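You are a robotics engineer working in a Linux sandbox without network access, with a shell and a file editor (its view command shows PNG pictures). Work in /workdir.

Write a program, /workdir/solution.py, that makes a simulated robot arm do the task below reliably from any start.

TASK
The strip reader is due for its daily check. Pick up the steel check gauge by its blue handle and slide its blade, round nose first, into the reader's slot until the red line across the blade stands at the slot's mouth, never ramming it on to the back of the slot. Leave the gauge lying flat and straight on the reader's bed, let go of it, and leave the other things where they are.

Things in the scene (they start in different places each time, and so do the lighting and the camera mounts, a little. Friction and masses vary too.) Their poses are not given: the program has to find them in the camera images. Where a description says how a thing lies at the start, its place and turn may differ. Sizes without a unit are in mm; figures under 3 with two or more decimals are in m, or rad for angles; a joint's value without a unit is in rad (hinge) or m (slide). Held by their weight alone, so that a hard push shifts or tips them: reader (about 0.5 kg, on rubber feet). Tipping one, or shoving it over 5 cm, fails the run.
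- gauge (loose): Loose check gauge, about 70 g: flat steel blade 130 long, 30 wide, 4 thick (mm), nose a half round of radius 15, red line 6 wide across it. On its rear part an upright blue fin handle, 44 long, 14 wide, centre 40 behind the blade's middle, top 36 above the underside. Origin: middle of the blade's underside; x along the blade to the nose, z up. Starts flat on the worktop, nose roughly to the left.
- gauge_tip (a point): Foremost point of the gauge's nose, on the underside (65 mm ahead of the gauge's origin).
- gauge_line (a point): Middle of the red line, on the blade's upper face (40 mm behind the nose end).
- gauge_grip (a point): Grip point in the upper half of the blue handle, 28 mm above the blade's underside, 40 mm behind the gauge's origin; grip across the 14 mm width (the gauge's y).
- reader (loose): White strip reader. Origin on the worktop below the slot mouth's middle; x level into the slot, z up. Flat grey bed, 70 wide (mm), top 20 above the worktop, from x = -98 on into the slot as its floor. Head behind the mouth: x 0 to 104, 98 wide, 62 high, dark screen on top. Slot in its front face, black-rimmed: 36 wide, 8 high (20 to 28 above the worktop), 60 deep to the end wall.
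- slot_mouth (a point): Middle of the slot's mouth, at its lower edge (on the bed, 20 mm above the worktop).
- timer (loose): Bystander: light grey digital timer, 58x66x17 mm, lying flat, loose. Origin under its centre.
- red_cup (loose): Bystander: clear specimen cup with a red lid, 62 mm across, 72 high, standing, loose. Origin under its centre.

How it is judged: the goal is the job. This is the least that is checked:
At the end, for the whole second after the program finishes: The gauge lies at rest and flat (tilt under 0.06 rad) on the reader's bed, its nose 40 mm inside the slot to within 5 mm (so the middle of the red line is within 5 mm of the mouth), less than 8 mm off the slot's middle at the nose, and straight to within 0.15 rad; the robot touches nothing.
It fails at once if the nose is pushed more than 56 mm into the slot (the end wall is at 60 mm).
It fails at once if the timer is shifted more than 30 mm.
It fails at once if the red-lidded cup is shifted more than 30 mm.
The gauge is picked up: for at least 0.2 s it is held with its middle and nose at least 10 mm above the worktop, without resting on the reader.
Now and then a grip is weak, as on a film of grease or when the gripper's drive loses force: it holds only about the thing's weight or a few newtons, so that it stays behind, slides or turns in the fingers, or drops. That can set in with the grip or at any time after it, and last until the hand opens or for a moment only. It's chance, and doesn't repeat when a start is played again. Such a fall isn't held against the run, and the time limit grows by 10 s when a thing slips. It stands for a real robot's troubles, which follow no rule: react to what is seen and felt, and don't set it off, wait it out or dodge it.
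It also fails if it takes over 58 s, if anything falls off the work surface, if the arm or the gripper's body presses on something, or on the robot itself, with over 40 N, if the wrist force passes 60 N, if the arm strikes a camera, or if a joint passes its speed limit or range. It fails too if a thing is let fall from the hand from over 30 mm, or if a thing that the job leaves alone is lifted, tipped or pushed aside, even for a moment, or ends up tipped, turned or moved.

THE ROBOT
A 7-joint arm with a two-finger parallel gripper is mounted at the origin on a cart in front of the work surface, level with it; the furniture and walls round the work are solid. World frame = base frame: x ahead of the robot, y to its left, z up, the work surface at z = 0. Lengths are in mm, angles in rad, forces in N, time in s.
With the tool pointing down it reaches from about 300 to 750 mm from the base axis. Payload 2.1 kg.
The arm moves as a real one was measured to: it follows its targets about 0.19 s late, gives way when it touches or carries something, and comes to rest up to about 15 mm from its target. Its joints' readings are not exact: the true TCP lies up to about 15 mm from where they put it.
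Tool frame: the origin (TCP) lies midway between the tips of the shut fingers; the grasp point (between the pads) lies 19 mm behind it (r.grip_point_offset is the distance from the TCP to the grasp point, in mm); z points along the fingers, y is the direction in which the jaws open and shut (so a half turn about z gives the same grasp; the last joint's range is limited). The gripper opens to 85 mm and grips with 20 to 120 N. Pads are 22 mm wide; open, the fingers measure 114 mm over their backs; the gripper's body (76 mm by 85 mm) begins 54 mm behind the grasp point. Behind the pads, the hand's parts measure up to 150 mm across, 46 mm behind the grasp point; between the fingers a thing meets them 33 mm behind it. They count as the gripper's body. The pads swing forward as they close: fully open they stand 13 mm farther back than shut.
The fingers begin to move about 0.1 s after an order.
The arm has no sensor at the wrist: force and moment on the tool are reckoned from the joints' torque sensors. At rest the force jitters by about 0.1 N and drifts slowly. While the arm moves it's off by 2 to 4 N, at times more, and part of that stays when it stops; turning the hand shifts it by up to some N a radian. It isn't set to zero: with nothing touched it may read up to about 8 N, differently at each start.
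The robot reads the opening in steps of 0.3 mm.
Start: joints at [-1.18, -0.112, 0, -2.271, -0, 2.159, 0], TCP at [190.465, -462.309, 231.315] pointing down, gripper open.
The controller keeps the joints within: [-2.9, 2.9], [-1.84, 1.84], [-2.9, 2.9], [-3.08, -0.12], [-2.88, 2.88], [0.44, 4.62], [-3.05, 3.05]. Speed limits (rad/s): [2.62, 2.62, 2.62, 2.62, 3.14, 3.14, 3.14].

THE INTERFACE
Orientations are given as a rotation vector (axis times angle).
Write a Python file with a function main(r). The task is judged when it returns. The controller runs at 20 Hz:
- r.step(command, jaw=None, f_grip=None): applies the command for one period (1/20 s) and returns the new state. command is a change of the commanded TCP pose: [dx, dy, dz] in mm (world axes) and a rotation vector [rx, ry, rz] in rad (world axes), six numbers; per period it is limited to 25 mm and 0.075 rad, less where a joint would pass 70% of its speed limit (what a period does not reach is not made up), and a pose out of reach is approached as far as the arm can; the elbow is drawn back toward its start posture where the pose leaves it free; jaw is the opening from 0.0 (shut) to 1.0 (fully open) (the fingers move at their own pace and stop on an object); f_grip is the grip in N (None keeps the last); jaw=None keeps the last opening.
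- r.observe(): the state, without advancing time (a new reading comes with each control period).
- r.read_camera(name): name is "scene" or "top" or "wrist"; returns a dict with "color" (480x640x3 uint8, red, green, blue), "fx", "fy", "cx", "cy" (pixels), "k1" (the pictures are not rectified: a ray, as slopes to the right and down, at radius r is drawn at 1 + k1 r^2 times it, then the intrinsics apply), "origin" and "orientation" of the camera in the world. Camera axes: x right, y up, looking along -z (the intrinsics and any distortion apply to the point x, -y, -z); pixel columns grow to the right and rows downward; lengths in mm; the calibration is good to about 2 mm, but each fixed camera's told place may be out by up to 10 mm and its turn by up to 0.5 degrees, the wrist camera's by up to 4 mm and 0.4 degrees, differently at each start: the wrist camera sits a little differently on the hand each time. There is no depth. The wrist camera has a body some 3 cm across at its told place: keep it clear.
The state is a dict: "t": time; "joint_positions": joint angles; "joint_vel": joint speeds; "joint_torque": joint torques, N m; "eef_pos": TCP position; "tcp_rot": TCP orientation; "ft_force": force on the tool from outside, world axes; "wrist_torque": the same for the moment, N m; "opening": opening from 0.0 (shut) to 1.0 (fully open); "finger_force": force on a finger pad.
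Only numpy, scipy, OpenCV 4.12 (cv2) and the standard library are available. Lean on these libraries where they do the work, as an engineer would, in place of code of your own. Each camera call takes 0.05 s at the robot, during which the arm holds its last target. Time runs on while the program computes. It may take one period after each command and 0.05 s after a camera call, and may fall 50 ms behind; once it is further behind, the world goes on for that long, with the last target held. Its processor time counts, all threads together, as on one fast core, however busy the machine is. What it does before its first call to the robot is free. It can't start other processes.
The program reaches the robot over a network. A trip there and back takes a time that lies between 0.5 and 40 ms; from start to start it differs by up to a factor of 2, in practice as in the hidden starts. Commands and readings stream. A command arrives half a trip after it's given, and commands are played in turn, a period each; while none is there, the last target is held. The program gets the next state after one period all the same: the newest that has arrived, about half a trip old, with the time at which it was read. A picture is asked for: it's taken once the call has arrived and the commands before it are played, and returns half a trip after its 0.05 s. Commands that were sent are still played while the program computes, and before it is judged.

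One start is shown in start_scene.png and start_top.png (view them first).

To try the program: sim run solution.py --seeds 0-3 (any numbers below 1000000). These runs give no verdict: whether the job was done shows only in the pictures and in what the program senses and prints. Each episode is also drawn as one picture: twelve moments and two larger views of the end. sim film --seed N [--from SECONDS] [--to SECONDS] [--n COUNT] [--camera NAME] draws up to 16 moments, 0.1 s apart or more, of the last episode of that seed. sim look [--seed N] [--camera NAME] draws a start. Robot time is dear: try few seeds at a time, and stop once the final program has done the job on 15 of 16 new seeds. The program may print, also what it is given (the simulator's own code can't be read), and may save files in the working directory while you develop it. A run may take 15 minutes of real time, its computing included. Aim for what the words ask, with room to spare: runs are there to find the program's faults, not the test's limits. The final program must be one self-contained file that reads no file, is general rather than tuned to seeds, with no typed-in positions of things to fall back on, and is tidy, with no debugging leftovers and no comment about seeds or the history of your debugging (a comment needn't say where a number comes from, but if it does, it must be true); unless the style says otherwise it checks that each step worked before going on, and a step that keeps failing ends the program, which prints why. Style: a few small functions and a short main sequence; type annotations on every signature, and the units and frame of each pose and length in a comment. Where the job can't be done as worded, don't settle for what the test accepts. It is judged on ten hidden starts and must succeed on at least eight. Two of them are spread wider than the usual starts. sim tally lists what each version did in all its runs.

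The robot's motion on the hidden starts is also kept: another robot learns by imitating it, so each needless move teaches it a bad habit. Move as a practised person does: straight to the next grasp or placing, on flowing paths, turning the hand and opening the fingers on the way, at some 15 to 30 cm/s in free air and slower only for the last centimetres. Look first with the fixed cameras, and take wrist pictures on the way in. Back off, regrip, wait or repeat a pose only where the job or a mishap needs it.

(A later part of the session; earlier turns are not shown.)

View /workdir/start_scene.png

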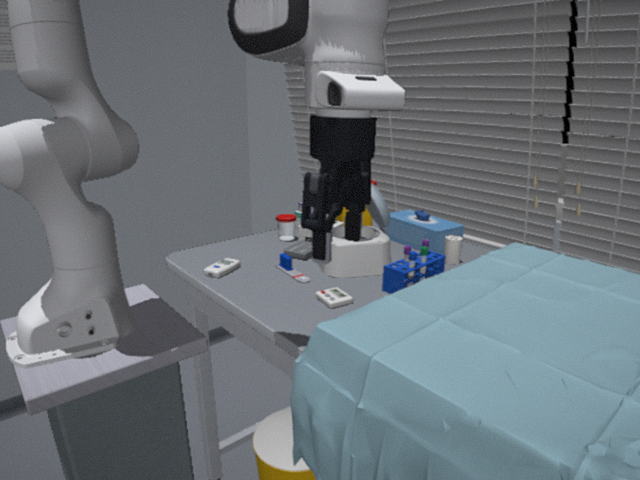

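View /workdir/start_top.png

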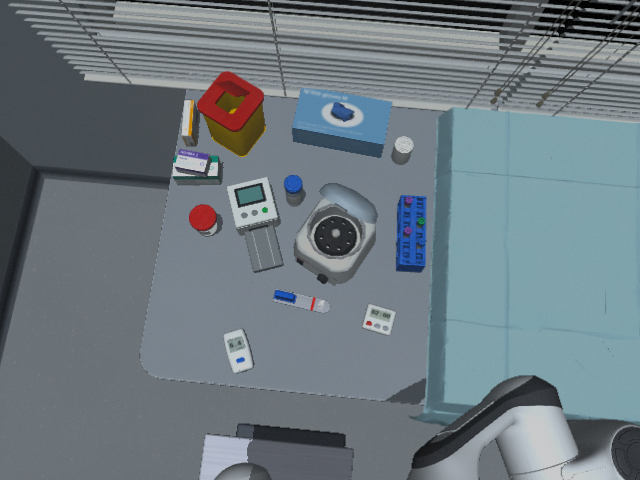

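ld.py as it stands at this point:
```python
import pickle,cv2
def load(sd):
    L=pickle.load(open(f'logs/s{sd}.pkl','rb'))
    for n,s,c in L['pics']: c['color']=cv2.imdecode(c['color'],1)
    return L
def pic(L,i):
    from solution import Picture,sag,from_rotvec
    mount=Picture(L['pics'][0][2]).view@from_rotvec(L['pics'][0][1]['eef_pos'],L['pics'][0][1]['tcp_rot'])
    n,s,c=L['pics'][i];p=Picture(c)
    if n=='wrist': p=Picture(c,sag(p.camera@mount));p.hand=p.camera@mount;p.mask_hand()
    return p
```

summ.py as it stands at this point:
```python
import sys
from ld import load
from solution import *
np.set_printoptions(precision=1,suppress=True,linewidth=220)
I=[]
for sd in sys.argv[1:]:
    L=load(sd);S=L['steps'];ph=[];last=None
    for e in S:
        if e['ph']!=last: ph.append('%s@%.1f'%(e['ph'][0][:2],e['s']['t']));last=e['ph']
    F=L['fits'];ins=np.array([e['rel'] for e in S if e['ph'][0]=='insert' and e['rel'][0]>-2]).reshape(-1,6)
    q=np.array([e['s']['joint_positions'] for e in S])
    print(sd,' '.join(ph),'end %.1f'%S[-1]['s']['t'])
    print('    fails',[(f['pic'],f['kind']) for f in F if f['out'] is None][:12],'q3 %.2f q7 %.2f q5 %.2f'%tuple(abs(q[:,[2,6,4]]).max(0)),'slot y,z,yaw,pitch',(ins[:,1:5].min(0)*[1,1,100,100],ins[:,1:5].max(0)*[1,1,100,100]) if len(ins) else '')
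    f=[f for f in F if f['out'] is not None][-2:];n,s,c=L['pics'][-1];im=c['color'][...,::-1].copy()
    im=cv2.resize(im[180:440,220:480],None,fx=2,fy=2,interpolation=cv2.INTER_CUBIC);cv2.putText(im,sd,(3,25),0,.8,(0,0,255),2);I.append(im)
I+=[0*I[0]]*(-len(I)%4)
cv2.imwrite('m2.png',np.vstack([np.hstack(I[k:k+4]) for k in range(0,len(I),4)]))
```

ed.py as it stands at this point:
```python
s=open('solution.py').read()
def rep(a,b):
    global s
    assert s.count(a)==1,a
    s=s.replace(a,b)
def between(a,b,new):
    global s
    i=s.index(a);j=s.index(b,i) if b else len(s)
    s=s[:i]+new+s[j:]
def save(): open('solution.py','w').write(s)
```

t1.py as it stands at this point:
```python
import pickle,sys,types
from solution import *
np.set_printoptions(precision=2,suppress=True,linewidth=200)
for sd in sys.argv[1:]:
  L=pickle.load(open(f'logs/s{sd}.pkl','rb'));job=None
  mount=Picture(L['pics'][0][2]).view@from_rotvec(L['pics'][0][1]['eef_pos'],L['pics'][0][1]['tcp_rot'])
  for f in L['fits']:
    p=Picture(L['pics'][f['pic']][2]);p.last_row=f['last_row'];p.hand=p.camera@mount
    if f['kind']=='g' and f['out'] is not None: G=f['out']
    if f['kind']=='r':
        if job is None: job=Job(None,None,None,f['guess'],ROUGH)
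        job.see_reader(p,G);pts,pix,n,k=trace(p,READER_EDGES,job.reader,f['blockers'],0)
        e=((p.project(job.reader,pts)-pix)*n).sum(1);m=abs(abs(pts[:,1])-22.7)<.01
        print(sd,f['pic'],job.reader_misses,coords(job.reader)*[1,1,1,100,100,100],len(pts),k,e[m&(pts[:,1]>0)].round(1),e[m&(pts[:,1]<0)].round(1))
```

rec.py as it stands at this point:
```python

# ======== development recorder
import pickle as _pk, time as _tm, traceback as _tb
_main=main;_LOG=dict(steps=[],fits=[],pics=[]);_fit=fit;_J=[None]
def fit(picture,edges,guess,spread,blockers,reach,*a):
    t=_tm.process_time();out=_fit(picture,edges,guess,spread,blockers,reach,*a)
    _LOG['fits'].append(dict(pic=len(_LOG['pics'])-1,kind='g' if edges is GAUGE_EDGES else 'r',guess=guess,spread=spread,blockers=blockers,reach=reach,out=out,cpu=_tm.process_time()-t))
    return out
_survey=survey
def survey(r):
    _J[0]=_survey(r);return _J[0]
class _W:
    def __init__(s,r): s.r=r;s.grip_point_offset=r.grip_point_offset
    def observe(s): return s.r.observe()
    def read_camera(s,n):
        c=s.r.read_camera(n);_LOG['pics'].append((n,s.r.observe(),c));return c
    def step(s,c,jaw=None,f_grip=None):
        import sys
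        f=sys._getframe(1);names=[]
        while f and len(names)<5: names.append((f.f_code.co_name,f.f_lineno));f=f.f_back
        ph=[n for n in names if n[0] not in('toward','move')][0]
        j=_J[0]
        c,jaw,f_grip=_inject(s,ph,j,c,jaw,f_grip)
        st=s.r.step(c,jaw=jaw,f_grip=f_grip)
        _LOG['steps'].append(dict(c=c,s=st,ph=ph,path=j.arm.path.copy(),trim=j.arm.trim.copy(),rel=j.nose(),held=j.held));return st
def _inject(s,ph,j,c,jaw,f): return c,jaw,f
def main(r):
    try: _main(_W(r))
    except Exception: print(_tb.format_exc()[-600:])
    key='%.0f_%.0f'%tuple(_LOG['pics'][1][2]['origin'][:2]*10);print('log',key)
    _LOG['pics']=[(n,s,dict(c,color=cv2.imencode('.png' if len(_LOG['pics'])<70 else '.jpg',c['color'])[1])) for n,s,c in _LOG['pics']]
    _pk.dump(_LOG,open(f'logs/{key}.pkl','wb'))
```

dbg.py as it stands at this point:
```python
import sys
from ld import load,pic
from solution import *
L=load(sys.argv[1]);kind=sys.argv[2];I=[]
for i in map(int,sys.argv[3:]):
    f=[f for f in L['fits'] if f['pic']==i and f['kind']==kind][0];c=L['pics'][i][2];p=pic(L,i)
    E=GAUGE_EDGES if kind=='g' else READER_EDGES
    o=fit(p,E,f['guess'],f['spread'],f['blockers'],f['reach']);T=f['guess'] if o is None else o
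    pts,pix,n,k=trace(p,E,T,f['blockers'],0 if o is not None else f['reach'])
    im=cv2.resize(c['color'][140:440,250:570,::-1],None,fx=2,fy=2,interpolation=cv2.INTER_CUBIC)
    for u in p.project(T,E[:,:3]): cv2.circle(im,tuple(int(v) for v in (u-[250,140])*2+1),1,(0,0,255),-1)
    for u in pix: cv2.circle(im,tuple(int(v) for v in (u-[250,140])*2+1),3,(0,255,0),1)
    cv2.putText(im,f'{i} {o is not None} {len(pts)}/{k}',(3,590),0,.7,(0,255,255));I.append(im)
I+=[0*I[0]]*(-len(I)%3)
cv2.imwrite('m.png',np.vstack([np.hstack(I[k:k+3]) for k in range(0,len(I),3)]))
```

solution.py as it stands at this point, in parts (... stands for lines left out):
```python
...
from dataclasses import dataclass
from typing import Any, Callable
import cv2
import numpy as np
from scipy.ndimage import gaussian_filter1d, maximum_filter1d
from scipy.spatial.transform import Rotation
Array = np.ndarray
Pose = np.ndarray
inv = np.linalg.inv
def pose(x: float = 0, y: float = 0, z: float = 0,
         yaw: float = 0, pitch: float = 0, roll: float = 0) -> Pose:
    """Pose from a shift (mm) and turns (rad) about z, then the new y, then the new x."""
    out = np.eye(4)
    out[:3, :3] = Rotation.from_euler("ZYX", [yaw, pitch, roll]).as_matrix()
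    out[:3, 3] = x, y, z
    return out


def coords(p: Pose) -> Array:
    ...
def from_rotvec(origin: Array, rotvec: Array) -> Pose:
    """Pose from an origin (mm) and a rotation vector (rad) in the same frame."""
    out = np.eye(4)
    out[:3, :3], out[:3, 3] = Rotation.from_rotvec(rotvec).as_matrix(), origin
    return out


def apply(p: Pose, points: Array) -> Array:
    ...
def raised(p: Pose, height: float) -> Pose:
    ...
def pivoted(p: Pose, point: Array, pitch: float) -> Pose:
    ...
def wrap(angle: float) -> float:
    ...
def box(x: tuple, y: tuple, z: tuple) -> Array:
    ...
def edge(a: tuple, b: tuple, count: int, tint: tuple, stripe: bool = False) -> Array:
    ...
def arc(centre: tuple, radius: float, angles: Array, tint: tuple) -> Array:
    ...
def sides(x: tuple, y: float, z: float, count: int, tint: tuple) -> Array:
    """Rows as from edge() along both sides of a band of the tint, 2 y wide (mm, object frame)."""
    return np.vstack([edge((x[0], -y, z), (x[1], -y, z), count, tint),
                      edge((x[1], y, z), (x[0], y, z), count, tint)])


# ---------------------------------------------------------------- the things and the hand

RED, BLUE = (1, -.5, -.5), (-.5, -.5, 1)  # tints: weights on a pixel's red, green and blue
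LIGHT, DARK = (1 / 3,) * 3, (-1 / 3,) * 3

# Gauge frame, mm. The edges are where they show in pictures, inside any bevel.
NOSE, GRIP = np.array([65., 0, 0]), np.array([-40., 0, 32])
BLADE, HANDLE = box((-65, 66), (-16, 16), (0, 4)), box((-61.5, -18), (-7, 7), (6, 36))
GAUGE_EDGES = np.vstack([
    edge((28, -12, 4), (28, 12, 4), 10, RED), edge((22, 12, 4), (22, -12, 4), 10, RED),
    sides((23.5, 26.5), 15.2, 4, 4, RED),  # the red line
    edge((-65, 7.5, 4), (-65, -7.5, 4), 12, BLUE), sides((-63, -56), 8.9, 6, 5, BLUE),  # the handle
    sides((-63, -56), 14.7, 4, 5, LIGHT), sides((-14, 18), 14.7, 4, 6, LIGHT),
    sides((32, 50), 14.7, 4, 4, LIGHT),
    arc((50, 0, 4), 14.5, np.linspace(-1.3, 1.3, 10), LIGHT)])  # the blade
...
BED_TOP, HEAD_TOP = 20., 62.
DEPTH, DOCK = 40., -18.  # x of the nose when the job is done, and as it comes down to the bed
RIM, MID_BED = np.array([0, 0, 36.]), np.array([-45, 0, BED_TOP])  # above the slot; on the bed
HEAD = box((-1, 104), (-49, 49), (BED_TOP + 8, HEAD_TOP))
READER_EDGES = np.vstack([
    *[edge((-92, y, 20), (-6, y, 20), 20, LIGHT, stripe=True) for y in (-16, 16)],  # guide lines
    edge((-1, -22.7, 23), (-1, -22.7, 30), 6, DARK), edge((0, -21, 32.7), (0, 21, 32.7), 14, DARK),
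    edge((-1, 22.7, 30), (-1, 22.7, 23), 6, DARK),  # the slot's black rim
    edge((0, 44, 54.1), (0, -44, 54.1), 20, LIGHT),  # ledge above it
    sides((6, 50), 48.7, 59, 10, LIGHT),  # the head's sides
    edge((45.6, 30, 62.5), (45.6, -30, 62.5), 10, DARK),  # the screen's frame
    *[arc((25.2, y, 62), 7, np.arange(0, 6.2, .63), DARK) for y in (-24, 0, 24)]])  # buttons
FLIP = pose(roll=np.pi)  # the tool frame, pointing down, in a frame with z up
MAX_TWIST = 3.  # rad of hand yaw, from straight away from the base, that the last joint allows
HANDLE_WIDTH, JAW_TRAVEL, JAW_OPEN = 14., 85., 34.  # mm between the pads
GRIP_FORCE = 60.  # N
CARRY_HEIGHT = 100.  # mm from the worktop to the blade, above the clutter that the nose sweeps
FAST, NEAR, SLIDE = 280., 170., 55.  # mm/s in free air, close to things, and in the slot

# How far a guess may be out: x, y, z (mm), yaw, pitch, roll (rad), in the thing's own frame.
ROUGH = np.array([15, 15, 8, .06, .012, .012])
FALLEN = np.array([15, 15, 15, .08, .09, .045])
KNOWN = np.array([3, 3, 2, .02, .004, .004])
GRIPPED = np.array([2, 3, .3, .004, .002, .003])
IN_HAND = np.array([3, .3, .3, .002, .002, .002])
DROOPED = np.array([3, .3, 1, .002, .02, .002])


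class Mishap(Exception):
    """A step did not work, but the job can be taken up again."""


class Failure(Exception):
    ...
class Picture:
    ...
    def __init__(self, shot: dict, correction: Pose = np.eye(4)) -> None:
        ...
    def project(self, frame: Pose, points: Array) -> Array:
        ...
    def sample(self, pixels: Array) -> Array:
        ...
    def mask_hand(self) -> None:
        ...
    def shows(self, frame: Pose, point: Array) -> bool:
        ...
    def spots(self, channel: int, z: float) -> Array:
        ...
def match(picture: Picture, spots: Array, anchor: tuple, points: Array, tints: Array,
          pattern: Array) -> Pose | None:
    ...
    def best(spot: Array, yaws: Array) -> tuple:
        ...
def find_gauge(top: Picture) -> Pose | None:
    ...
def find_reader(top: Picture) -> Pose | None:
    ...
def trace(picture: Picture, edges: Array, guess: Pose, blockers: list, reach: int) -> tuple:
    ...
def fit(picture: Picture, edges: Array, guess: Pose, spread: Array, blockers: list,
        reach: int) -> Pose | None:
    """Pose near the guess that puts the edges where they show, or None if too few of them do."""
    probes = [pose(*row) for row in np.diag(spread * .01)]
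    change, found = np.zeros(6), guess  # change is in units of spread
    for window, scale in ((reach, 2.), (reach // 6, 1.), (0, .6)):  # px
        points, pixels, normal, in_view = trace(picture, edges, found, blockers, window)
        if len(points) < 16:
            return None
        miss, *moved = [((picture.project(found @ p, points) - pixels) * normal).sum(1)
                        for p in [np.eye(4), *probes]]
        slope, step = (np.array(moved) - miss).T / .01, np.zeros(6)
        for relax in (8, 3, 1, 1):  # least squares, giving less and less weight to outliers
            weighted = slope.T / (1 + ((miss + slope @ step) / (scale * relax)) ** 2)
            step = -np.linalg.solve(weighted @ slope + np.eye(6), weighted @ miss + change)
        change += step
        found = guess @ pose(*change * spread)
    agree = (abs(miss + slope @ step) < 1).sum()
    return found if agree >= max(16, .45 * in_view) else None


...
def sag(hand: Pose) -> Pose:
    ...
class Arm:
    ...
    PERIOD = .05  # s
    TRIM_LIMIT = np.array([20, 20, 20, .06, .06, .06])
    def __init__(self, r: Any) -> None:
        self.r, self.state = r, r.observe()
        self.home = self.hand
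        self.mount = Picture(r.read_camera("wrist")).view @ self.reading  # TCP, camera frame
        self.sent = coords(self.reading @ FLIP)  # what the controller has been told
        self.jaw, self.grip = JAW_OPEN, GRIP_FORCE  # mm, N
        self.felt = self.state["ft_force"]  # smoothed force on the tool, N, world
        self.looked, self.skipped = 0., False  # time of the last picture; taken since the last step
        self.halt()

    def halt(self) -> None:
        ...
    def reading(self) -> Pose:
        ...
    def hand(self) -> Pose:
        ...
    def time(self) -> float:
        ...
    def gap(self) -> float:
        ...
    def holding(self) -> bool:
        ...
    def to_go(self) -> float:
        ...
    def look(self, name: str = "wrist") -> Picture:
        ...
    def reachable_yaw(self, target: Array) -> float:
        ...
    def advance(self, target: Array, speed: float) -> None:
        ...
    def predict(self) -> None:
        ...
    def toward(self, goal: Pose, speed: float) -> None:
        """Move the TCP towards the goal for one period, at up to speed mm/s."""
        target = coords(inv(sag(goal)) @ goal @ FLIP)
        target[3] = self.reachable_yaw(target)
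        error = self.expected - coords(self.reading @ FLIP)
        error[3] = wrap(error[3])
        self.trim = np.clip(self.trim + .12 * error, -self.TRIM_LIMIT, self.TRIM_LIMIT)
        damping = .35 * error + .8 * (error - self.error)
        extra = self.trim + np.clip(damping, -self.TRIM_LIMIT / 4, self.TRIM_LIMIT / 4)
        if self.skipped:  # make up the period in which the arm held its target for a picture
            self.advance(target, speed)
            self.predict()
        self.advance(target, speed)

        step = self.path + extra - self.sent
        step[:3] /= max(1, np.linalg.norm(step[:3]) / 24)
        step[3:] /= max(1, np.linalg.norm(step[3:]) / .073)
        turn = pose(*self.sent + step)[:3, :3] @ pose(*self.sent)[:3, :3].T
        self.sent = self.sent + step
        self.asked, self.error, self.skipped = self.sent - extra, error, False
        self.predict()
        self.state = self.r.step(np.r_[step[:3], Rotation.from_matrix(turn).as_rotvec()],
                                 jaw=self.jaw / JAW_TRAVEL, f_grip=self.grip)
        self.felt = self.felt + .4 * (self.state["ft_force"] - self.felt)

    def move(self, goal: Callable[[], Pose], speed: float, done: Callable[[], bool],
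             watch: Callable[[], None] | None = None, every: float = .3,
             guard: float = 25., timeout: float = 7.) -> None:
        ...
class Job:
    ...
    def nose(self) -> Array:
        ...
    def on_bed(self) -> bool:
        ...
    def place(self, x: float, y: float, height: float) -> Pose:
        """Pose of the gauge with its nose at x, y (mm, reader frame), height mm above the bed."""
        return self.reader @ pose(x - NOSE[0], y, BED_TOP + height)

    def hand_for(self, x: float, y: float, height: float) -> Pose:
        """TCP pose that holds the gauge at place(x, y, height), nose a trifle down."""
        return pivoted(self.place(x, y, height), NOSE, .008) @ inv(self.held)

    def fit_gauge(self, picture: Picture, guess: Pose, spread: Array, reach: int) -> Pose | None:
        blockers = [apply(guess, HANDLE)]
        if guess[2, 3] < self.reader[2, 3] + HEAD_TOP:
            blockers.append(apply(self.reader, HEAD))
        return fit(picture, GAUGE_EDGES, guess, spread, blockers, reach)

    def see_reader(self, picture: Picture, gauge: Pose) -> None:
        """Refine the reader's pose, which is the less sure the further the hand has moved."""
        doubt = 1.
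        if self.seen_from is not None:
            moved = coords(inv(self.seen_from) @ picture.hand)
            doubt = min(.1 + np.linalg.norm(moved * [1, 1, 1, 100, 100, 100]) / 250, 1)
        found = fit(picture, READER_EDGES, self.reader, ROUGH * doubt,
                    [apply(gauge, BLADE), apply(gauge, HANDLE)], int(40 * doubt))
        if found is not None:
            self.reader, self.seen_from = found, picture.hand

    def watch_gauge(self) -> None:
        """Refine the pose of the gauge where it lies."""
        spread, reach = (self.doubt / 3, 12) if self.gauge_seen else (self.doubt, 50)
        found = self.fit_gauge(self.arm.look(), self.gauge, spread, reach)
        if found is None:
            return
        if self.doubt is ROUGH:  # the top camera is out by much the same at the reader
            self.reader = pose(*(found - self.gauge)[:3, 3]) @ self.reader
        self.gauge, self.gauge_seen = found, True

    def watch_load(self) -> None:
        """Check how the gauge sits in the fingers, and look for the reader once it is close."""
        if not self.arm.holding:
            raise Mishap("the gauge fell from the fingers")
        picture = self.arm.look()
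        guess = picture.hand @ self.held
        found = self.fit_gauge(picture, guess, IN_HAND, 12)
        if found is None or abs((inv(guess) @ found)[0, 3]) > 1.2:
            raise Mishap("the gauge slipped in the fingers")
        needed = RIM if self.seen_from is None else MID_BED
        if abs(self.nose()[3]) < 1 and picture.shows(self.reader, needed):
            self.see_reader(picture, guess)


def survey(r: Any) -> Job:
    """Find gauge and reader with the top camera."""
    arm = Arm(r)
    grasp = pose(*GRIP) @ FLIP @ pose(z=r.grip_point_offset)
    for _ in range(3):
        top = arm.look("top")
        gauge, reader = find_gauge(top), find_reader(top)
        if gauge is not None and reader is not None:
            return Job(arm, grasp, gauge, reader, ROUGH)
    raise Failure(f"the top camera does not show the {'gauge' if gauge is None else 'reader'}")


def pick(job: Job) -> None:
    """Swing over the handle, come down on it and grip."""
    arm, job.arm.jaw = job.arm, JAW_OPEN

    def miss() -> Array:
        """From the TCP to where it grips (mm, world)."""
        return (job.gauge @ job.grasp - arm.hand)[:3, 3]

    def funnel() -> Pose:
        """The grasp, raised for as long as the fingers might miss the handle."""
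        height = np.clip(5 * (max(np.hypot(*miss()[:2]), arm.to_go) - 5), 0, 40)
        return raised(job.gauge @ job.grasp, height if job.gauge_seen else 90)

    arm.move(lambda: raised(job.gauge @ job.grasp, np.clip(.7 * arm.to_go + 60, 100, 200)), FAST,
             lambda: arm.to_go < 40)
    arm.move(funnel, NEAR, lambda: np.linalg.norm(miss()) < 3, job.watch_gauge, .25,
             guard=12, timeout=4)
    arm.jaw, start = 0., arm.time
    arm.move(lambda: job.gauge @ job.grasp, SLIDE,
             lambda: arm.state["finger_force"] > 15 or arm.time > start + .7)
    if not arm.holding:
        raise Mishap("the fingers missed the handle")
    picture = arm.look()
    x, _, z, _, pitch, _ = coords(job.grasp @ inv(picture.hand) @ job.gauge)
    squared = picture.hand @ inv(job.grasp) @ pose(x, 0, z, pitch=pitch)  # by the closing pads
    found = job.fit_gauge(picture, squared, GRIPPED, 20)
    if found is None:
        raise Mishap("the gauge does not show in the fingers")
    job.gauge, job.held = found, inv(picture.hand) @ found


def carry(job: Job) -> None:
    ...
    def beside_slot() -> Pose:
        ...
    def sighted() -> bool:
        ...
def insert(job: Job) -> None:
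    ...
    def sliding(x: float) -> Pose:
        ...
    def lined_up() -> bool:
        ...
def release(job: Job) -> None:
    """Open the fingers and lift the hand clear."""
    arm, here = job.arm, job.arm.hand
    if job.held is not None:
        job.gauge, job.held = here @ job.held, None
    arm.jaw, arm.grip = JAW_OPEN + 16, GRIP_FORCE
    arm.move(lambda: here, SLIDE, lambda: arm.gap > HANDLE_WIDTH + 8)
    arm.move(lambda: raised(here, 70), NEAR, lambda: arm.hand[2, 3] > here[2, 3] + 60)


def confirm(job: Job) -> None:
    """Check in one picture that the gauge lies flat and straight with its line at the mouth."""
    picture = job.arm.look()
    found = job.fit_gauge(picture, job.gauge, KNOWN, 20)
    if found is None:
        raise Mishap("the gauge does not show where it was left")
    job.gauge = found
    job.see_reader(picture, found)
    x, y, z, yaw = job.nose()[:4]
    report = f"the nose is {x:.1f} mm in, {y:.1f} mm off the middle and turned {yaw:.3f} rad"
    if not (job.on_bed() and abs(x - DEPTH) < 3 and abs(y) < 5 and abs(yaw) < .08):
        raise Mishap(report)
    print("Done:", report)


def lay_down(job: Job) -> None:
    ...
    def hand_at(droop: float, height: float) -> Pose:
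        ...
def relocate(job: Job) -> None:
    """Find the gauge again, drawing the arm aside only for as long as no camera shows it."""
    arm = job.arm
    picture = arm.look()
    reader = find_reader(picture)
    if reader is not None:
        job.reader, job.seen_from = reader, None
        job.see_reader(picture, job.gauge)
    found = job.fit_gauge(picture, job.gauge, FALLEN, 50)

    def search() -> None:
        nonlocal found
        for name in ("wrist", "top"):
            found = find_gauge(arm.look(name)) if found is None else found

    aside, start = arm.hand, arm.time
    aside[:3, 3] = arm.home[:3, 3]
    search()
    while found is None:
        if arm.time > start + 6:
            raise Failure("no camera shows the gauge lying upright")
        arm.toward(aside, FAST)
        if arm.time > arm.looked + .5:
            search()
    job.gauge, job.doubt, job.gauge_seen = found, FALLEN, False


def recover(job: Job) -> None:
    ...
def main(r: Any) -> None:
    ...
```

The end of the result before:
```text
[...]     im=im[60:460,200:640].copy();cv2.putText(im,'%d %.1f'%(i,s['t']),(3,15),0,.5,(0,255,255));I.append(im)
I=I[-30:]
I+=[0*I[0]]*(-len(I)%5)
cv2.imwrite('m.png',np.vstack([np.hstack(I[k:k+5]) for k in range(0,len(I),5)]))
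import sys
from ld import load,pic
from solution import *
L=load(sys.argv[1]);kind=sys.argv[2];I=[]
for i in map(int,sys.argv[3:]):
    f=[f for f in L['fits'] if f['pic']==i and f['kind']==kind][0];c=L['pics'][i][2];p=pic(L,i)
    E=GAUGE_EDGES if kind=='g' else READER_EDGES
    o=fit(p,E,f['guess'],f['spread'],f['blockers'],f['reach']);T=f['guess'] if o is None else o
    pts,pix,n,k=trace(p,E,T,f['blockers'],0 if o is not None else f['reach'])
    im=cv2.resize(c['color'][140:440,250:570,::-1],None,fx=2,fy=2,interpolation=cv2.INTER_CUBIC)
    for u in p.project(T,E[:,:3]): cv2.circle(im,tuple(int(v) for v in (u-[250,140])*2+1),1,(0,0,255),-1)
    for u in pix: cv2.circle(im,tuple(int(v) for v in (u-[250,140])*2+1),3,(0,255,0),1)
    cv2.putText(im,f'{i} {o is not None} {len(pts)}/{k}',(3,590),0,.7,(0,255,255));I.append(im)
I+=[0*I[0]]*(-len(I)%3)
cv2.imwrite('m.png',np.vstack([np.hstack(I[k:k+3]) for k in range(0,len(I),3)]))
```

```bash
cd /workdir && python3 - <<'P'
from ld import *
import numpy as np
L=load(100)
print([(round(e['s']['t'],2),e['ph'][0][:2],round(e['s']['finger_force']),round(e['s']['opening']*85,1)) for e in L['steps'] if e['held'] is not None][:200])
print(np.mean([f['cpu'] for f in L['fits'] if f['kind']=='g']),np.mean([f['cpu'] for f in L['fits'] if f['kind']=='r']))
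for f in L['fits']: print(f['pic'],round(L['pics'][f['pic']][1]['t'],2),f['kind'],f['reach'],f['out'] is not None,end='; ')
P
python3 summ.py 101 102 103 104 105; sim tally
```

```text
[(3.2, 'ca', 59, 12.8), (3.25, 'ca', 60, 12.8), (3.3, 'ca', 59, 12.8), (3.35, 'ca', 59, 12.8), (3.4, 'ca', 46, 13.1), (3.52, 'ca', 49, 12.5), (3.57, 'ca', 65, 12.5), (3.62, 'ca', 65, 12.5), (3.67, 'ca', 65, 12.5), (3.72, 'ca', 65, 12.5), (3.77, 'ca', 65, 12.5), (3.82, 'ca', 65, 12.5), (3.87, 'ca', 65, 12.5), (3.92, 'ca', 65, 12.5), (4.09, 'la', 65, 12.5), (4.14, 'la', 65, 12.5), (4.19, 'la', 65, 12.5), (4.24, 'la', 65, 12.5), (4.29, 'la', 65, 12.5), (4.34, 'la', 65, 12.5), (4.39, 'la', 65, 12.5), (4.44, 'la', 65, 12.5), (4.49, 'la', 65, 12.5), (4.54, 'la', 65, 12.5), (4.59, 'la', 65, 12.5), (4.64, 'la', 65, 12.5), (4.69, 'la', 65, 12.5), (4.74, 'la', 65, 12.5), (4.79, 'la', 65, 12.5), (4.84, 'la', 65, 12.5), (4.89, 'la', 65, 12.5), (4.94, 'la', 65, 12.5), (4.99, 'la', 65, 12.5), (5.04, 'la', 65, 12.5), (5.09, 'la', 65, 12.5), (5.14, 'la', 65, 12.5), (5.19, 'la', 65, 12.5), (5.24, 'la', 65, 12.5), (5.29, 'la', 65, 12.5), (5.34, 'la', 65, 12.5), (5.39, 'la', 66, 12.5), (5.44, 'la', 66, 12.5), (5.49, 'la', 66, 12.5), (5.54, 'la', 65, 12.5), (5.59, 'la', 65, 12.5), (5.64, 'la', 65, 12.5), (5.69, 'la', 66, 12.5), (5.74, 'la', 66, 12.5), (5.79, 'la', 66, 12.5), (5.84, 'la', 66, 12.5), (5.89, 'la', 66, 12.5), (5.94, 'la', 66, 12.5), (5.99, 'la', 66, 12.5), (6.04, 'la', 66, 12.5), (6.09, 'la', 66, 12.5), (6.14, 'la', 66, 12.5), (6.19, 'la', 66, 12.5), (6.24, 'la', 66, 12.5), (6.29, 'la', 66, 12.5), (6.34, 'la', 66, 12.5), (6.39, 'la', 67, 12.5), (6.44, 'la', 68, 12.5), (9.99, 'ca', 60, 12.8), (10.04, 'ca', 60, 12.8), (10.09, 'ca', 59, 12.8), (10.14, 'ca', 59, 12.8), (10.19, 'ca', 59, 12.8), (10.31, 'ca', 59, 12.8), (10.36, 'ca', 59, 12.8), (10.41, 'ca', 59, 12.8), (10.46, 'ca', 59, 12.8), (10.51, 'ca', 59, 12.8), (10.56, 'ca', 59, 12.8), (10.61, 'ca', 59, 12.8), (10.66, 'ca', 59, 12.8), (10.71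, 'ca', 59, 12.8), (10.82, 'ca', 59, 12.8), (10.87, 'ca', 59, 12.8), (10.92, 'ca', 59, 12.8), (10.97, 'ca', 59, 12.8), (11.02, 'ca', 59, 12.8), (11.07, 'ca', 59, 12.8), (11.12, 'ca', 59, 12.8), (11.17, 'ca', 59, 12.8), (11.22, 'ca', 59, 12.8), (11.33, 'ca', 59, 12.8), (11.38, 'ca', 59, 12.8), (11.43, 'ca', 59, 12.8), (11.55, 'ca', 59, 12.8), (11.6, 'ca', 59, 12.8), (11.72, 'ca', 59, 12.8), (11.77, 'ca', 59, 12.8), (11.88, 'ca', 59, 12.8), (11.93, 'ca', 59, 12.8), (12.04, 'ca', 59, 12.8), (12.09, 'ca', 59, 12.8), (12.21, 'ca', 59, 12.8), (12.26, 'ca', 59, 12.8), (12.38, 'ca', 59, 12.8), (12.43, 'ca', 59, 12.8), (12.54, 'ca', 59, 12.8), (12.59, 'ca', 59, 12.8), (12.71, 'ca', 29, 13.4), (12.76, 'ca', 7, 13.7), (12.81, 'ca', 64, 12.5), (12.86, 'ca', 64, 12.5), (12.91, 'ca', 64, 12.5), (13.02, 'la', 64, 12.5), (13.07, 'la', 64, 12.5), (13.12, 'la', 64, 12.5), (13.17, 'la', 64, 12.5), (13.22, 'la', 64, 12.5), (13.27, 'la', 65, 12.5), (13.32, 'la', 65, 12.5), (13.37, 'la', 65, 12.5), (13.42, 'la', 65, 12.5), (13.47, 'la', 65, 12.5), (13.52, 'la', 65, 12.5), (13.57, 'la', 65, 12.5), (13.62, 'la', 65, 12.5), (13.67, 'la', 65, 12.5), (13.72, 'la', 65, 12.5), (13.77, 'la', 65, 12.5), (13.88, 'la', 65, 12.5), (13.93, 'la', 65, 12.5), (13.98, 'la', 65, 12.5), (14.03, 'la', 65, 12.5), (14.08, 'la', 65, 12.5), (14.13, 'la', 65, 12.5), (14.18, 'la', 65, 12.5), (14.23, 'la', 65, 12.5), (14.28, 'la', 65, 12.5), (14.33, 'la', 65, 12.5), (14.38, 'la', 65, 12.5), (14.43, 'la', 65, 12.5), (14.48, 'la', 65, 12.5), (14.53, 'la', 65, 12.5), (14.58, 'la', 65, 12.5), (14.63, 'la', 65, 12.5), (14.68, 'la', 65, 12.5), (14.73, 'la', 65, 12.5), (14.78, 'la', 65, 12.5), (14.83, 'la', 65, 12.5), (14.88, 'la', 65, 12.5), (14.93, 'la', 65, 12.5), (14.98, 'la', 65, 12.5), (15.03, 'la', 65, 12.5), (15.08, 'la', 65, 12.5), (15.13, 'la', 65, 12.5), (15.18, 'la', 65, 12.5), (15.23, 'la', 65, 12.5), (15.28, 'la', 65, 12.5), (15.33, 'la', 65, 12.5), (15.38, 'la', 65, 12.5), (15.43, 'la', 65, 12.5), (15.48, 'la',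 65, 12.5), (15.53, 'la', 65, 12.5), (15.58, 'la', 65, 12.5), (15.63, 'la', 65, 12.5), (15.68, 'la', 65, 12.5), (15.73, 'la', 65, 12.5), (15.78, 'la', 65, 12.5), (15.83, 'la', 65, 12.5), (15.88, 'la', 65, 12.5), (15.93, 'la', 65, 12.5), (15.98, 'la', 65, 12.5), (16.03, 'la', 65, 12.5), (16.08, 'la', 65, 12.5), (16.13, 'la', 65, 12.5), (16.18, 'la', 65, 12.5), (16.23, 'la', 65, 12.5), (16.28, 'la', 65, 12.5), (16.33, 'la', 65, 12.5), (16.38, 'la', 65, 12.5), (16.43, 'la', 65, 12.5), (16.48, 'la', 65, 12.5), (16.53, 'la', 65, 12.5), (16.58, 'la', 65, 12.5), (16.63, 'la', 65, 12.5), (16.68, 'la', 65, 12.5), (16.73, 'la', 66, 12.5), (16.78, 'la', 66, 12.5), (16.83, 'la', 66, 12.5), (16.88, 'la', 66, 12.5), (16.93, 'la', 66, 12.5), (16.98, 'la', 66, 12.5), (17.03, 'la', 66, 12.5), (17.08, 'la', 66, 12.5), (17.13, 'la', 66, 12.5), (17.18, 'la', 66, 12.5), (17.23, 'la', 66, 12.5), (17.28, 'la', 66, 12.5), (17.33, 'la', 66, 12.5), (17.38, 'la', 66, 12.5), (17.43, 'la', 66, 12.5), (17.48, 'la', 66, 12.5), (17.53, 'la', 66, 12.5), (17.58, 'la', 66, 12.5), (20.95, 'in', 60, 12.8), (21.0, 'in', 60, 12.8)]
0.0125463083484849 0.013559775000000052
2 1.53 g 50 True; 3 1.8 g 12 True; 4 2.07 g 12 True; 5 2.33 g 12 True; 6 2.59 g 12 True; 7 3.15 g 20 True; 8 3.47 g 12 True; 9 3.98 g 12 False; 10 4.04 g 8 True; 10 4.04 g 8 True; 10 4.04 g 8 True; 10 4.04 g 8 True; 10 4.04 g 8 True; 10 4.04 g 8 False; 10 4.04 g 8 False; 10 4.04 g 8 False; 10 4.04 g 8 False; 10 4.04 g 8 False; 10 4.04 g 8 False; 11 7.41 g 50 True; 12 7.67 g 50 True; 13 7.93 g 12 True; 14 8.2 g 12 True; 15 8.47 g 12 True; 16 8.73 g 12 True; 17 8.99 g 12 True; 18 9.26 g 12 True; 19 9.53 g 12 True; 20 9.94 g 20 True; 21 10.26 g 12 True; 22 10.77 g 12 True; 23 11.28 g 12 True; 24 11.5 g 12 True; 25 11.67 g 12 True; 26 11.83 g 12 True; 27 11.99 g 12 True; 27 11.99 r 40 True; 28 12.16 g 12 True; 28 12.16 r 7 True; 29 12.32 g 12 True; 29 12.32 r 8 True; 30 12.49 g 12 True; 30 12.49 r 7 True; 31 12.66 g 12 True; 31 12.66 r 6 True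; 32 12.97 g 12 True; 33 13.83 g 8 True; 33 13.83 g 8 True; 33 13.83 g 8 True; 33 13.83 g 8 True; 33 13.83 g 8 True; 33 13.83 g 8 False; 33 13.83 g 8 False; 33 13.83 g 8 False; 33 13.83 g 8 False; 33 13.83 g 8 False; 33 13.83 g 8 False; 34 18.54 g 50 True; 35 18.81 g 50 True; 36 19.07 g 12 True; 37 19.33 g 12 True; 38 19.6 g 12 True; 39 19.86 g 12 True; 40 20.12 g 12 True; 41 20.39 g 12 True; 42 20.9 g 20 True; 43 21.22 g 12 True; 43 21.22 r 25 False; 44 21.52 g 12 True; 44 21.52 r 24 False; 45 21.84 g 12 True; 45 21.84 r 23 False; 46 22.16 g 12 True; 46 22.16 r 23 False; 47 23.18 g 20 True; 47 23.18 r 18 True; 101 pi@0.2 pi@1.8 pi@3.1 ca@3.5 ca@3.9 ca@4.6 ca@5.8 ca@6.3 in@7.1 in@7.6 re@8.8 re@9.0 end 9.7
    fails [(18, 'r'), (19, 'r'), (20, 'r'), (22, 'r'), (23, 'r'), (24, 'r'), (25, 'r')] q3 0.52 q7 1.51 q5 0.19 slot y,z,yaw,pitch (array([-0.1, -1. , -0.9, -0.8]), array([ 0.8,  1.6, -0.1,  0.4]))
102 pi@0.2 pi@1.9 pi@3.1 ca@3.5 ca@3.9 ca@4.6 ca@5.7 ca@6.2 in@7.0 in@7.5 re@8.7 re@8.9 end 9.6
    fails [(18, 'r'), (19, 'r'), (24, 'r'), (25, 'r')] q3 0.39 q7 1.25 q5 0.11 slot y,z,yaw,pitch (array([-0.8, -0.8, -1.5, -0.7]), array([ 0.7,  1.9, -0.5,  0.7]))
103 pi@0.2 pi@1.4 pi@2.9 ca@3.3 ca@3.6 ca@4.3 ca@5.0 ca@5.5 in@6.3 in@6.9 re@8.1 re@8.3 end 9.0
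    fails [(2, 'g'), (17, 'r'), (23, 'r'), (24, 'r')] q3 0.34 q7 0.40 q5 0.12 slot y,z,yaw,pitch (array([ 0.1, -0.9,  0. , -1.1]), array([0.5, 1.5, 0.1, 0.3]))
104 pi@0.2 pi@2.8 pi@4.3 ca@4.6 ca@5.0 ca@6.5 ca@7.5 ca@8.0 in@8.8 in@9.3 re@10.5 re@10.7 end 11.4
    fails [(21, 'r'), (22, 'r'), (24, 'r'), (25, 'r'), (26, 'r'), (27, 'r')] q3 0.48 q7 2.82 q5 0.11 slot y,z,yaw,pitch (array([-0.8, -1.6, -1.4, -0.6]), array([ 0.7,  1.6, -0.6,  0.3]))
105 pi@0.2 pi@1.7 pi@3.0 ca@3.3 ca@3.7 ca@4.5 ca@5.5 ca@6.0 in@6.8 in@7.4 re@8.6 re@8.8 end 9.4
    fails [(17, 'r'), (18, 'r'), (24, 'r')] q3 0.48 q7 1.36 q5 0.17 slot y,z,yaw,pitch (array([-1.2, -0.7, -0.8, -1.1]), array([-0.4,  1.7, -0.2,  0.2]))
version 1, p0.py: 1 runs, on seeds 0; peak wrist force 0 N, highest fall 0 mm, largest shift of a thing to be left alone 0 mm
version 2, p1.py: 1 runs, on seeds 53; peak wrist force 1 N, highest fall 0 mm, largest shift of a thing to be left alone 0 mm
version 3, dev.py: 1 runs, on seeds 0; peak wrist force 5 N, highest fall 0 mm, largest shift of a thing to be left alone 0 mm
version 4, dev.py: 4 runs, on seeds 0,2,53,73; peak wrist force 7 N, highest fall 0 mm, largest shift of a thing to be left alone 0 mm
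version 5, dev.py: 6 runs, on seeds 20,25,27,36,44,70; peak wrist force 35 N, highest fall 8 mm, largest shift of a thing to be left alone 0 mm
version 6, dev.py: 2 runs, on seeds 20,70; peak wrist force 7 N, highest fall 0 mm, largest shift of a thing to be left alone 0 mm
version 7, dev.py: 6 runs, on seeds 100-105; peak wrist force 14 N, highest fall 0 mm, largest shift of a thing to be left alone 0 mm
The program as it stands hasn't run.
```

```bash
cd /workdir && cp solution.py v2_before_slip.py && cat > e1.py <<'P'
from ed import *
rep("box((-61.5, -18), (-7, 7), (6, 36))","box((-61.5, -20), (-7, 7), (6, 35))")
rep("""    edge((-65, 7.5, 4), (-65, -7.5, 4), 12, BLUE), sides((-63, -56), 8.9, 6, 5, BLUE),  # the handle
""","""    edge((-65, 7.5, 4), (-65, -7.5, 4), 12, BLUE), sides((-63, -56), 8.9, 6, 5, BLUE),
    edge((-19.1, -4, 34.9), (-19.1, 4, 34.9), 8, BLUE),  # the handle
""")
rep("DROOPED = np.array([3, .3, 1, .002, .02, .002])","SLIPPED = np.array([3, .3, 2, .002, .05, .002])")
rep('''        reach: int) -> Pose | None:
    """Pose near the guess that puts the edges where they show, or None if too few of them do."""
''','''        reach: int) -> tuple[int, Pose | None]:
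    """How many edge points agree on a pose near the guess, and that pose; 0, None if too few do."""
''')
rep("""        if len(points) < 16:
            return None
""","""        if len(points) < 16:
            return 0, None
""")
rep("    return found if agree >= max(16, .45 * in_view) else None","    return (agree, found) if agree >= max(16, .45 * in_view) else (0, None)")
rep("        self.jaw, self.grip = JAW_OPEN, GRIP_FORCE  # mm, N","        self.jaw = JAW_OPEN  # mm")
rep("f_grip=self.grip)","f_grip=GRIP_FORCE)")
rep("    arm.jaw, arm.grip = JAW_OPEN + 16, GRIP_FORCE","    arm.jaw = JAW_OPEN + 16")
between("    def fit_gauge(","    def see_reader",'''    def slip(self) -> Array:
        """coords() of the handle's grip point, gauge frame, from where the pads should hold it."""
        return coords(pose(*-GRIP) @ self.grasp @ self.held @ pose(*GRIP))

    def fit_gauge(self, picture: Picture, guesses: list, spread: Array, reach: int) -> Pose | None:
        """The gauge's pose as fitted from the best of the guesses, or None if none fits."""
        head = [apply(self.reader, HEAD)] * int(guesses[0][2, 3] < self.reader[2, 3] + HEAD_TOP)
        fits = [fit(picture, GAUGE_EDGES, guess, spread, [apply(guess, HANDLE), *head], reach)
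                for guess in guesses]
        return max(fits, key=lambda result: result[0])[1]

''')
rep("""        found = fit(picture, READER_EDGES, self.reader, ROUGH * doubt,
                    [apply""","""        _, found = fit(picture, READER_EDGES, self.reader, ROUGH * doubt,
                       [apply""")
rep("self.arm.look(), self.gauge, spread","self.arm.look(), [self.gauge], spread")
rep("job.fit_gauge(picture, squared,","job.fit_gauge(picture, [squared],")
rep("job.fit_gauge(picture, job.gauge, KNOWN","job.fit_gauge(picture, [job.gauge], KNOWN")
rep("job.fit_gauge(picture, job.gauge, FALLEN","job.fit_gauge(picture, [job.gauge], FALLEN")
between("    def watch_load(","def survey",'''    def find_in_hand(self, picture: Picture, droops: Array) -> bool:
        """Look for a gauge that has slid in the fingers, or turned by about one of droops (rad)."""
        guesses = [pivoted(picture.hand @ self.held, GRIP, droop) for droop in droops]
        found = self.fit_gauge(picture, guesses, SLIPPED, 16)
        if found is not None:
            self.held = inv(picture.hand) @ found
        return found is not None

    def watch_load(self) -> None:
        """Allow for any small slip of the gauge, and look for the reader once it is close."""
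        if not self.arm.holding:
            raise Mishap("the gauge fell from the fingers")
        picture = self.arm.look()
        guess = picture.hand @ self.held
        found = self.fit_gauge(picture, [guess], IN_HAND, 12)
        if found is None or abs((inv(guess) @ found)[0, 3]) > .7:
            if not self.find_in_hand(picture, [0, .1]) or (abs(self.slip()) > MAX_SLIP).any():
                raise Mishap("the gauge slipped in the fingers")
        needed = RIM if self.seen_from is None else MID_BED
        if abs(self.nose()[3]) < 1 and self.nose()[2] > 10 and picture.shows(self.reader, needed):
            self.see_reader(picture, picture.hand @ self.held)


''')
rep("""SLIPPED = np.array([3, .3, 2, .002, .05, .002])
""","""SLIPPED = np.array([3, .3, 2, .002, .05, .002])
MAX_SLIP = np.array([10, 5, 7, .1, .15, .1])  # likewise: more than this calls for a new grip
""")
open('solution.py','w').write(__import__('ed').s)
P
python3 e1.py
sed -i 's/t=_tm.process_time();out=_fit(picture,edges,guess,spread,blockers,reach,\*a)/t=_tm.process_time();res=_fit(picture,edges,guess,spread,blockers,reach,*a);out=res[1]/; s/^    return out$/    return res/' rec.py
sed -i "s/f\['reach'\]);T=/f['reach'])[1];T=/" dbg.py
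cat > t1.py <<'P'
import sys
from ld import *
from solution import *
np.set_printoptions(precision=2,suppress=True,linewidth=200)
for sd in sys.argv[1:]:
    L=load(sd);print(sd)
    for f in L['fits']:
        if f['kind']=='g' and f['spread'][1]==.3 and f['reach']==12:
            p=pic(L,f['pic']);g=f['guess'];bl=lambda g:[apply(g,HANDLE)]+f['blockers'][1:]
            n,o=fit(p,GAUGE_EDGES,g,IN_HAND,bl(g),12)
            rel=lambda o:None if o is None else coords(pose(*-GRIP)@inv(g)@o@pose(*GRIP))[[0,2,4]]*[1,1,100]
            R=[fit(p,GAUGE_EDGES,pivoted(g,GRIP,d),SLIPPED,bl(pivoted(g,GRIP,d)),16) for d in (0,.1,.2,.3)]
            print(f['pic'],n,rel(o),'|',*[(int(a),rel(b)) for a,b in R])
P
python3 t1.py 100 101 | sed 's/array//g'
```

```text
100
8 51 [0.16 0.37 0.  ] | (50, ([-0.34,  1.22,  0.06])) (38, ([1.67, 0.17, 9.05])) (31, ([ 3.14,  0.06, 18.03])) (23, ([ 6.77, -2.22, 28.28]))
9 0 None | (46, ([-0.27, -2.03,  5.03])) (45, ([-0.22, -2.21,  4.96])) (35, ([ 1.83, -2.99, 15.45])) (33, ([ 3.29, -1.55, 29.85]))
21 42 [-0.01  0.23  0.07] | (50, ([-0.2 ,  1.32,  1.05])) (39, ([1.6 , 0.45, 9.31])) (31, ([ 3.02,  0.41, 18.24])) (22, ([ 4.69,  0.55, 28.1 ]))
22 41 [-0.05  0.26  0.08] | (49, ([-0.26,  1.42,  1.13])) (39, ([1.65, 0.47, 9.86])) (33, ([ 2.98,  0.42, 18.07])) (23, ([ 4.08,  1.4 , 28.1 ]))
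23 41 [-0.08  0.28  0.09] | (49, ([-0.28,  1.4 ,  1.1 ])) (38, ([ 1.75,  0.47, 10.5 ])) (33, ([ 3.11,  0.55, 19.49])) (24, ([ 4.53,  0.7 , 28.09]))
24 41 [-0.09  0.29  0.1 ] | (51, ([-0.28,  1.39,  1.13])) (39, ([ 1.76,  0.4 , 10.48])) (37, ([ 3.04,  0.33, 18.41])) (26, ([ 6.17, -1.64, 28.09]))
25 42 [-0.08  0.26  0.11] | (50, ([-0.25,  1.32,  1.12])) (39, ([ 1.78,  0.39, 10.57])) (34, ([ 3.09,  0.36, 18.86])) (22, ([ 4.89,  0.16, 28.19]))
26 38 [-0.05  0.26  0.1 ] | (46, ([-0.22,  1.3 ,  1.13])) (39, ([0.93, 0.66, 6.26])) (35, ([ 3.09,  0.19, 18.35])) (24, ([ 4.55,  0.61, 28.08]))
27 44 [-0.05  0.24  0.1 ] | (51, ([-0.19,  1.19,  1.06])) (39, ([1.24, 0.41, 7.43])) (36, ([ 2.92,  0.08, 16.77])) (23, ([ 5.48, -0.7 , 28.11]))
28 43 [-0.05  0.22  0.11] | (50, ([-0.18,  1.16,  1.07])) (39, ([1.73, 0.18, 9.75])) (35, ([ 3.06,  0.04, 17.81])) (23, ([ 5.48, -0.74, 28.11]))
29 40 [-0.06  0.21  0.1 ] | (49, ([-0.21,  1.17,  1.06])) (38, ([1.17, 0.44, 7.27])) (32, ([ 3.13,  0.19, 18.71])) (23, ([ 4.6 ,  0.47, 28.15]))
30 41 [-0.27  0.28  0.06] | (48, ([-0.59,  1.66,  1.13])) (36, ([0.58, 1.01, 6.37])) (31, ([ 2.8 ,  0.74, 19.24])) (23, ([ 4.21,  1.  , 28.15]))
31 39 [-0.38  0.31  0.04] | (47, ([-0.7 ,  1.84,  1.2 ])) (35, ([1.03, 0.96, 9.08])) (33, ([ 2.63,  0.97, 19.21])) (25, ([ 3.71,  1.65, 28.13]))
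32 26 [-1.64  0.05  0.01] | (28, ([-1.81,  1.45,  1.12])) (52, ([-0.16,  0.51,  8.26])) (33, ([ 1.49,  0.22, 17.98])) (35, ([ 2.56,  1.41, 28.88]))
43 50 [-0.04  0.05 -0.05] | (49, ([-0.1 ,  0.04, -0.29])) (37, ([ 1.65, -0.89,  7.45])) (33, ([ 3.26, -1.04, 17.08])) (24, ([ 4.17,  0.3 , 27.65]))
44 47 [-0.03  0.04 -0.05] | (46, ([-0.09,  0.03, -0.3 ])) (37, ([ 1.44, -0.82,  6.49])) (33, ([ 3.29, -1.03, 17.31])) (25, ([ 4.13,  0.38, 27.67]))
45 49 [-0.07  0.1  -0.04] | (48, ([-0.16,  0.18, -0.22])) (47, ([-0.11,  0.13, -0.15])) (38, ([ 3.23, -1.06, 16.84])) (23, ([ 4.86, -0.66, 27.62]))
46 35 [-0.02 -0.   -0.01] | (35, ([-0.03, -0.01, -0.08])) (29, ([ 1.91, -0.89,  8.94])) (33, ([ 4.03,  0.59, 27.67])) (23, ([ 3.83,  0.89, 27.86]))
101
8 49 [-0.04  0.09 -0.03] | (49, ([-0.11,  0.17, -0.17])) (38, ([ 1.8 , -0.96,  8.01])) (36, ([ 3.35, -1.26, 16.73])) (21, ([ 6.66, -2.84, 28.83]))
9 39 [-0.05  0.13 -0.01] | (39, ([-0.15,  0.28, -0.1 ])) (28, ([ 1.79, -0.81,  8.38])) (24, ([ 3.66, -0.76, 20.25])) (0, None)
10 39 [-0.07  0.   -0.06] | (39, ([-0.13, -0.06, -0.42])) (38, ([-0.07, -0.11, -0.32])) (24, ([ 3.72, -1.24, 19.76])) (0, None)
11 44 [-0.06  0.01 -0.04] | (44, ([-0.1 , -0.03, -0.29])) (43, ([-0.04, -0.09, -0.18])) (29, ([ 3.45, -1.48, 17.22])) (0, None)
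12 44 [-0.06  0.03 -0.01] | (44, ([-0.1 ,  0.06, -0.07])) (43, ([-0.04,  0.03,  0.05])) (30, ([ 3.42, -1.3 , 17.35])) (19, ([ 6.24, -2.36, 28.98]))
13 45 [-0.07  0.04 -0.01] | (45, ([-0.1 ,  0.09, -0.05])) (35, ([ 1.85, -1.03,  8.35])) (32, ([ 3.39, -1.32, 17.09])) (0, None)
14 48 [-0.03 -0.   -0.  ] | (48, ([-0.03, -0.01, -0.02])) (39, ([ 2.02, -1.19,  8.87])) (34, ([ 3.41, -1.4 , 16.95])) (21, ([ 6.39, -2.54, 28.95]))
15 48 [ 0.   -0.04 -0.01] | (48, ([ 0.03, -0.1 , -0.05])) (38, ([ 1.93, -1.23,  8.  ])) (34, ([ 3.49, -1.54, 16.85])) (21, ([ 5.99, -1.99, 28.98]))
16 48 [ 0.   -0.04 -0.01] | (48, ([ 0.02, -0.1 , -0.05])) (38, ([ 1.83, -1.22,  7.76])) (34, ([ 3.48, -1.51, 16.9 ])) (21, ([ 6.87, -3.22, 28.96]))
17 47 [-0.01 -0.02 -0.01] | (47, ([ 0.01, -0.07, -0.05])) (37, ([ 1.92, -1.21,  8.06])) (34, ([ 3.45, -1.47, 16.89])) (19, ([ 5.31, -4.5 , 25.9 ]))
18 48 [-0.06  0.02 -0.  ] | (48, ([-0.09,  0.06, -0.02])) (38, ([ 1.86, -1.08,  8.39])) (35, ([ 3.38, -1.36, 17.  ])) (22, ([ 6.59, -2.81, 28.98]))
19 49 [-0.   -0.02 -0.01] | (49, ([ 0.  , -0.06, -0.05])) (38, ([ 0.85, -0.61,  3.41])) (35, ([ 3.46, -1.48, 16.84])) (21, ([ 6.01, -2.  , 29.  ]))
20 47 [-0.06  0.03 -0.  ] | (47, ([-0.08,  0.06, -0.02])) (37, ([ 1.86, -1.07,  8.32])) (32, ([ 3.4 , -1.33, 17.11])) (23, ([ 4.63, -0.11, 29.1 ]))
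21 49 [-0.12  0.07 -0.  ] | (49, ([-0.17,  0.15, -0.02])) (38, ([ 1.74, -0.99,  8.12])) (32, ([ 3.29, -1.23, 16.9 ])) (24, ([ 4.64, -0.13, 29.11]))
22 49 [-0.12  0.07 -0.01] | (49, ([-0.17,  0.15, -0.05])) (39, ([ 0.65, -0.4 ,  3.43])) (32, ([ 3.29, -1.2 , 17.12])) (23, ([ 4.66, -0.17, 29.07]))
23 49 [-0.1   0.05 -0.  ] | (49, ([-0.14,  0.11, -0.02])) (38, ([ 1.61, -0.94,  7.46])) (33, ([ 3.3 , -1.24, 16.95])) (23, ([ 4.71, -0.22, 29.12]))
24 47 [-0.12  0.09  0.01] | (47, ([-0.17,  0.2 ,  0.02])) (36, ([ 1.81, -0.94,  8.54])) (34, ([ 3.31, -1.2 , 17.21])) (22, ([ 6.4 , -2.57, 28.97]))
25 40 [-0.13  0.11  0.02] | (40, ([-0.21,  0.29,  0.08])) (33, ([ 1.35, -0.68,  7.03])) (34, ([ 3.6 , -0.83, 20.27])) (27, ([ 5.42, -1.26, 29.02]))
```

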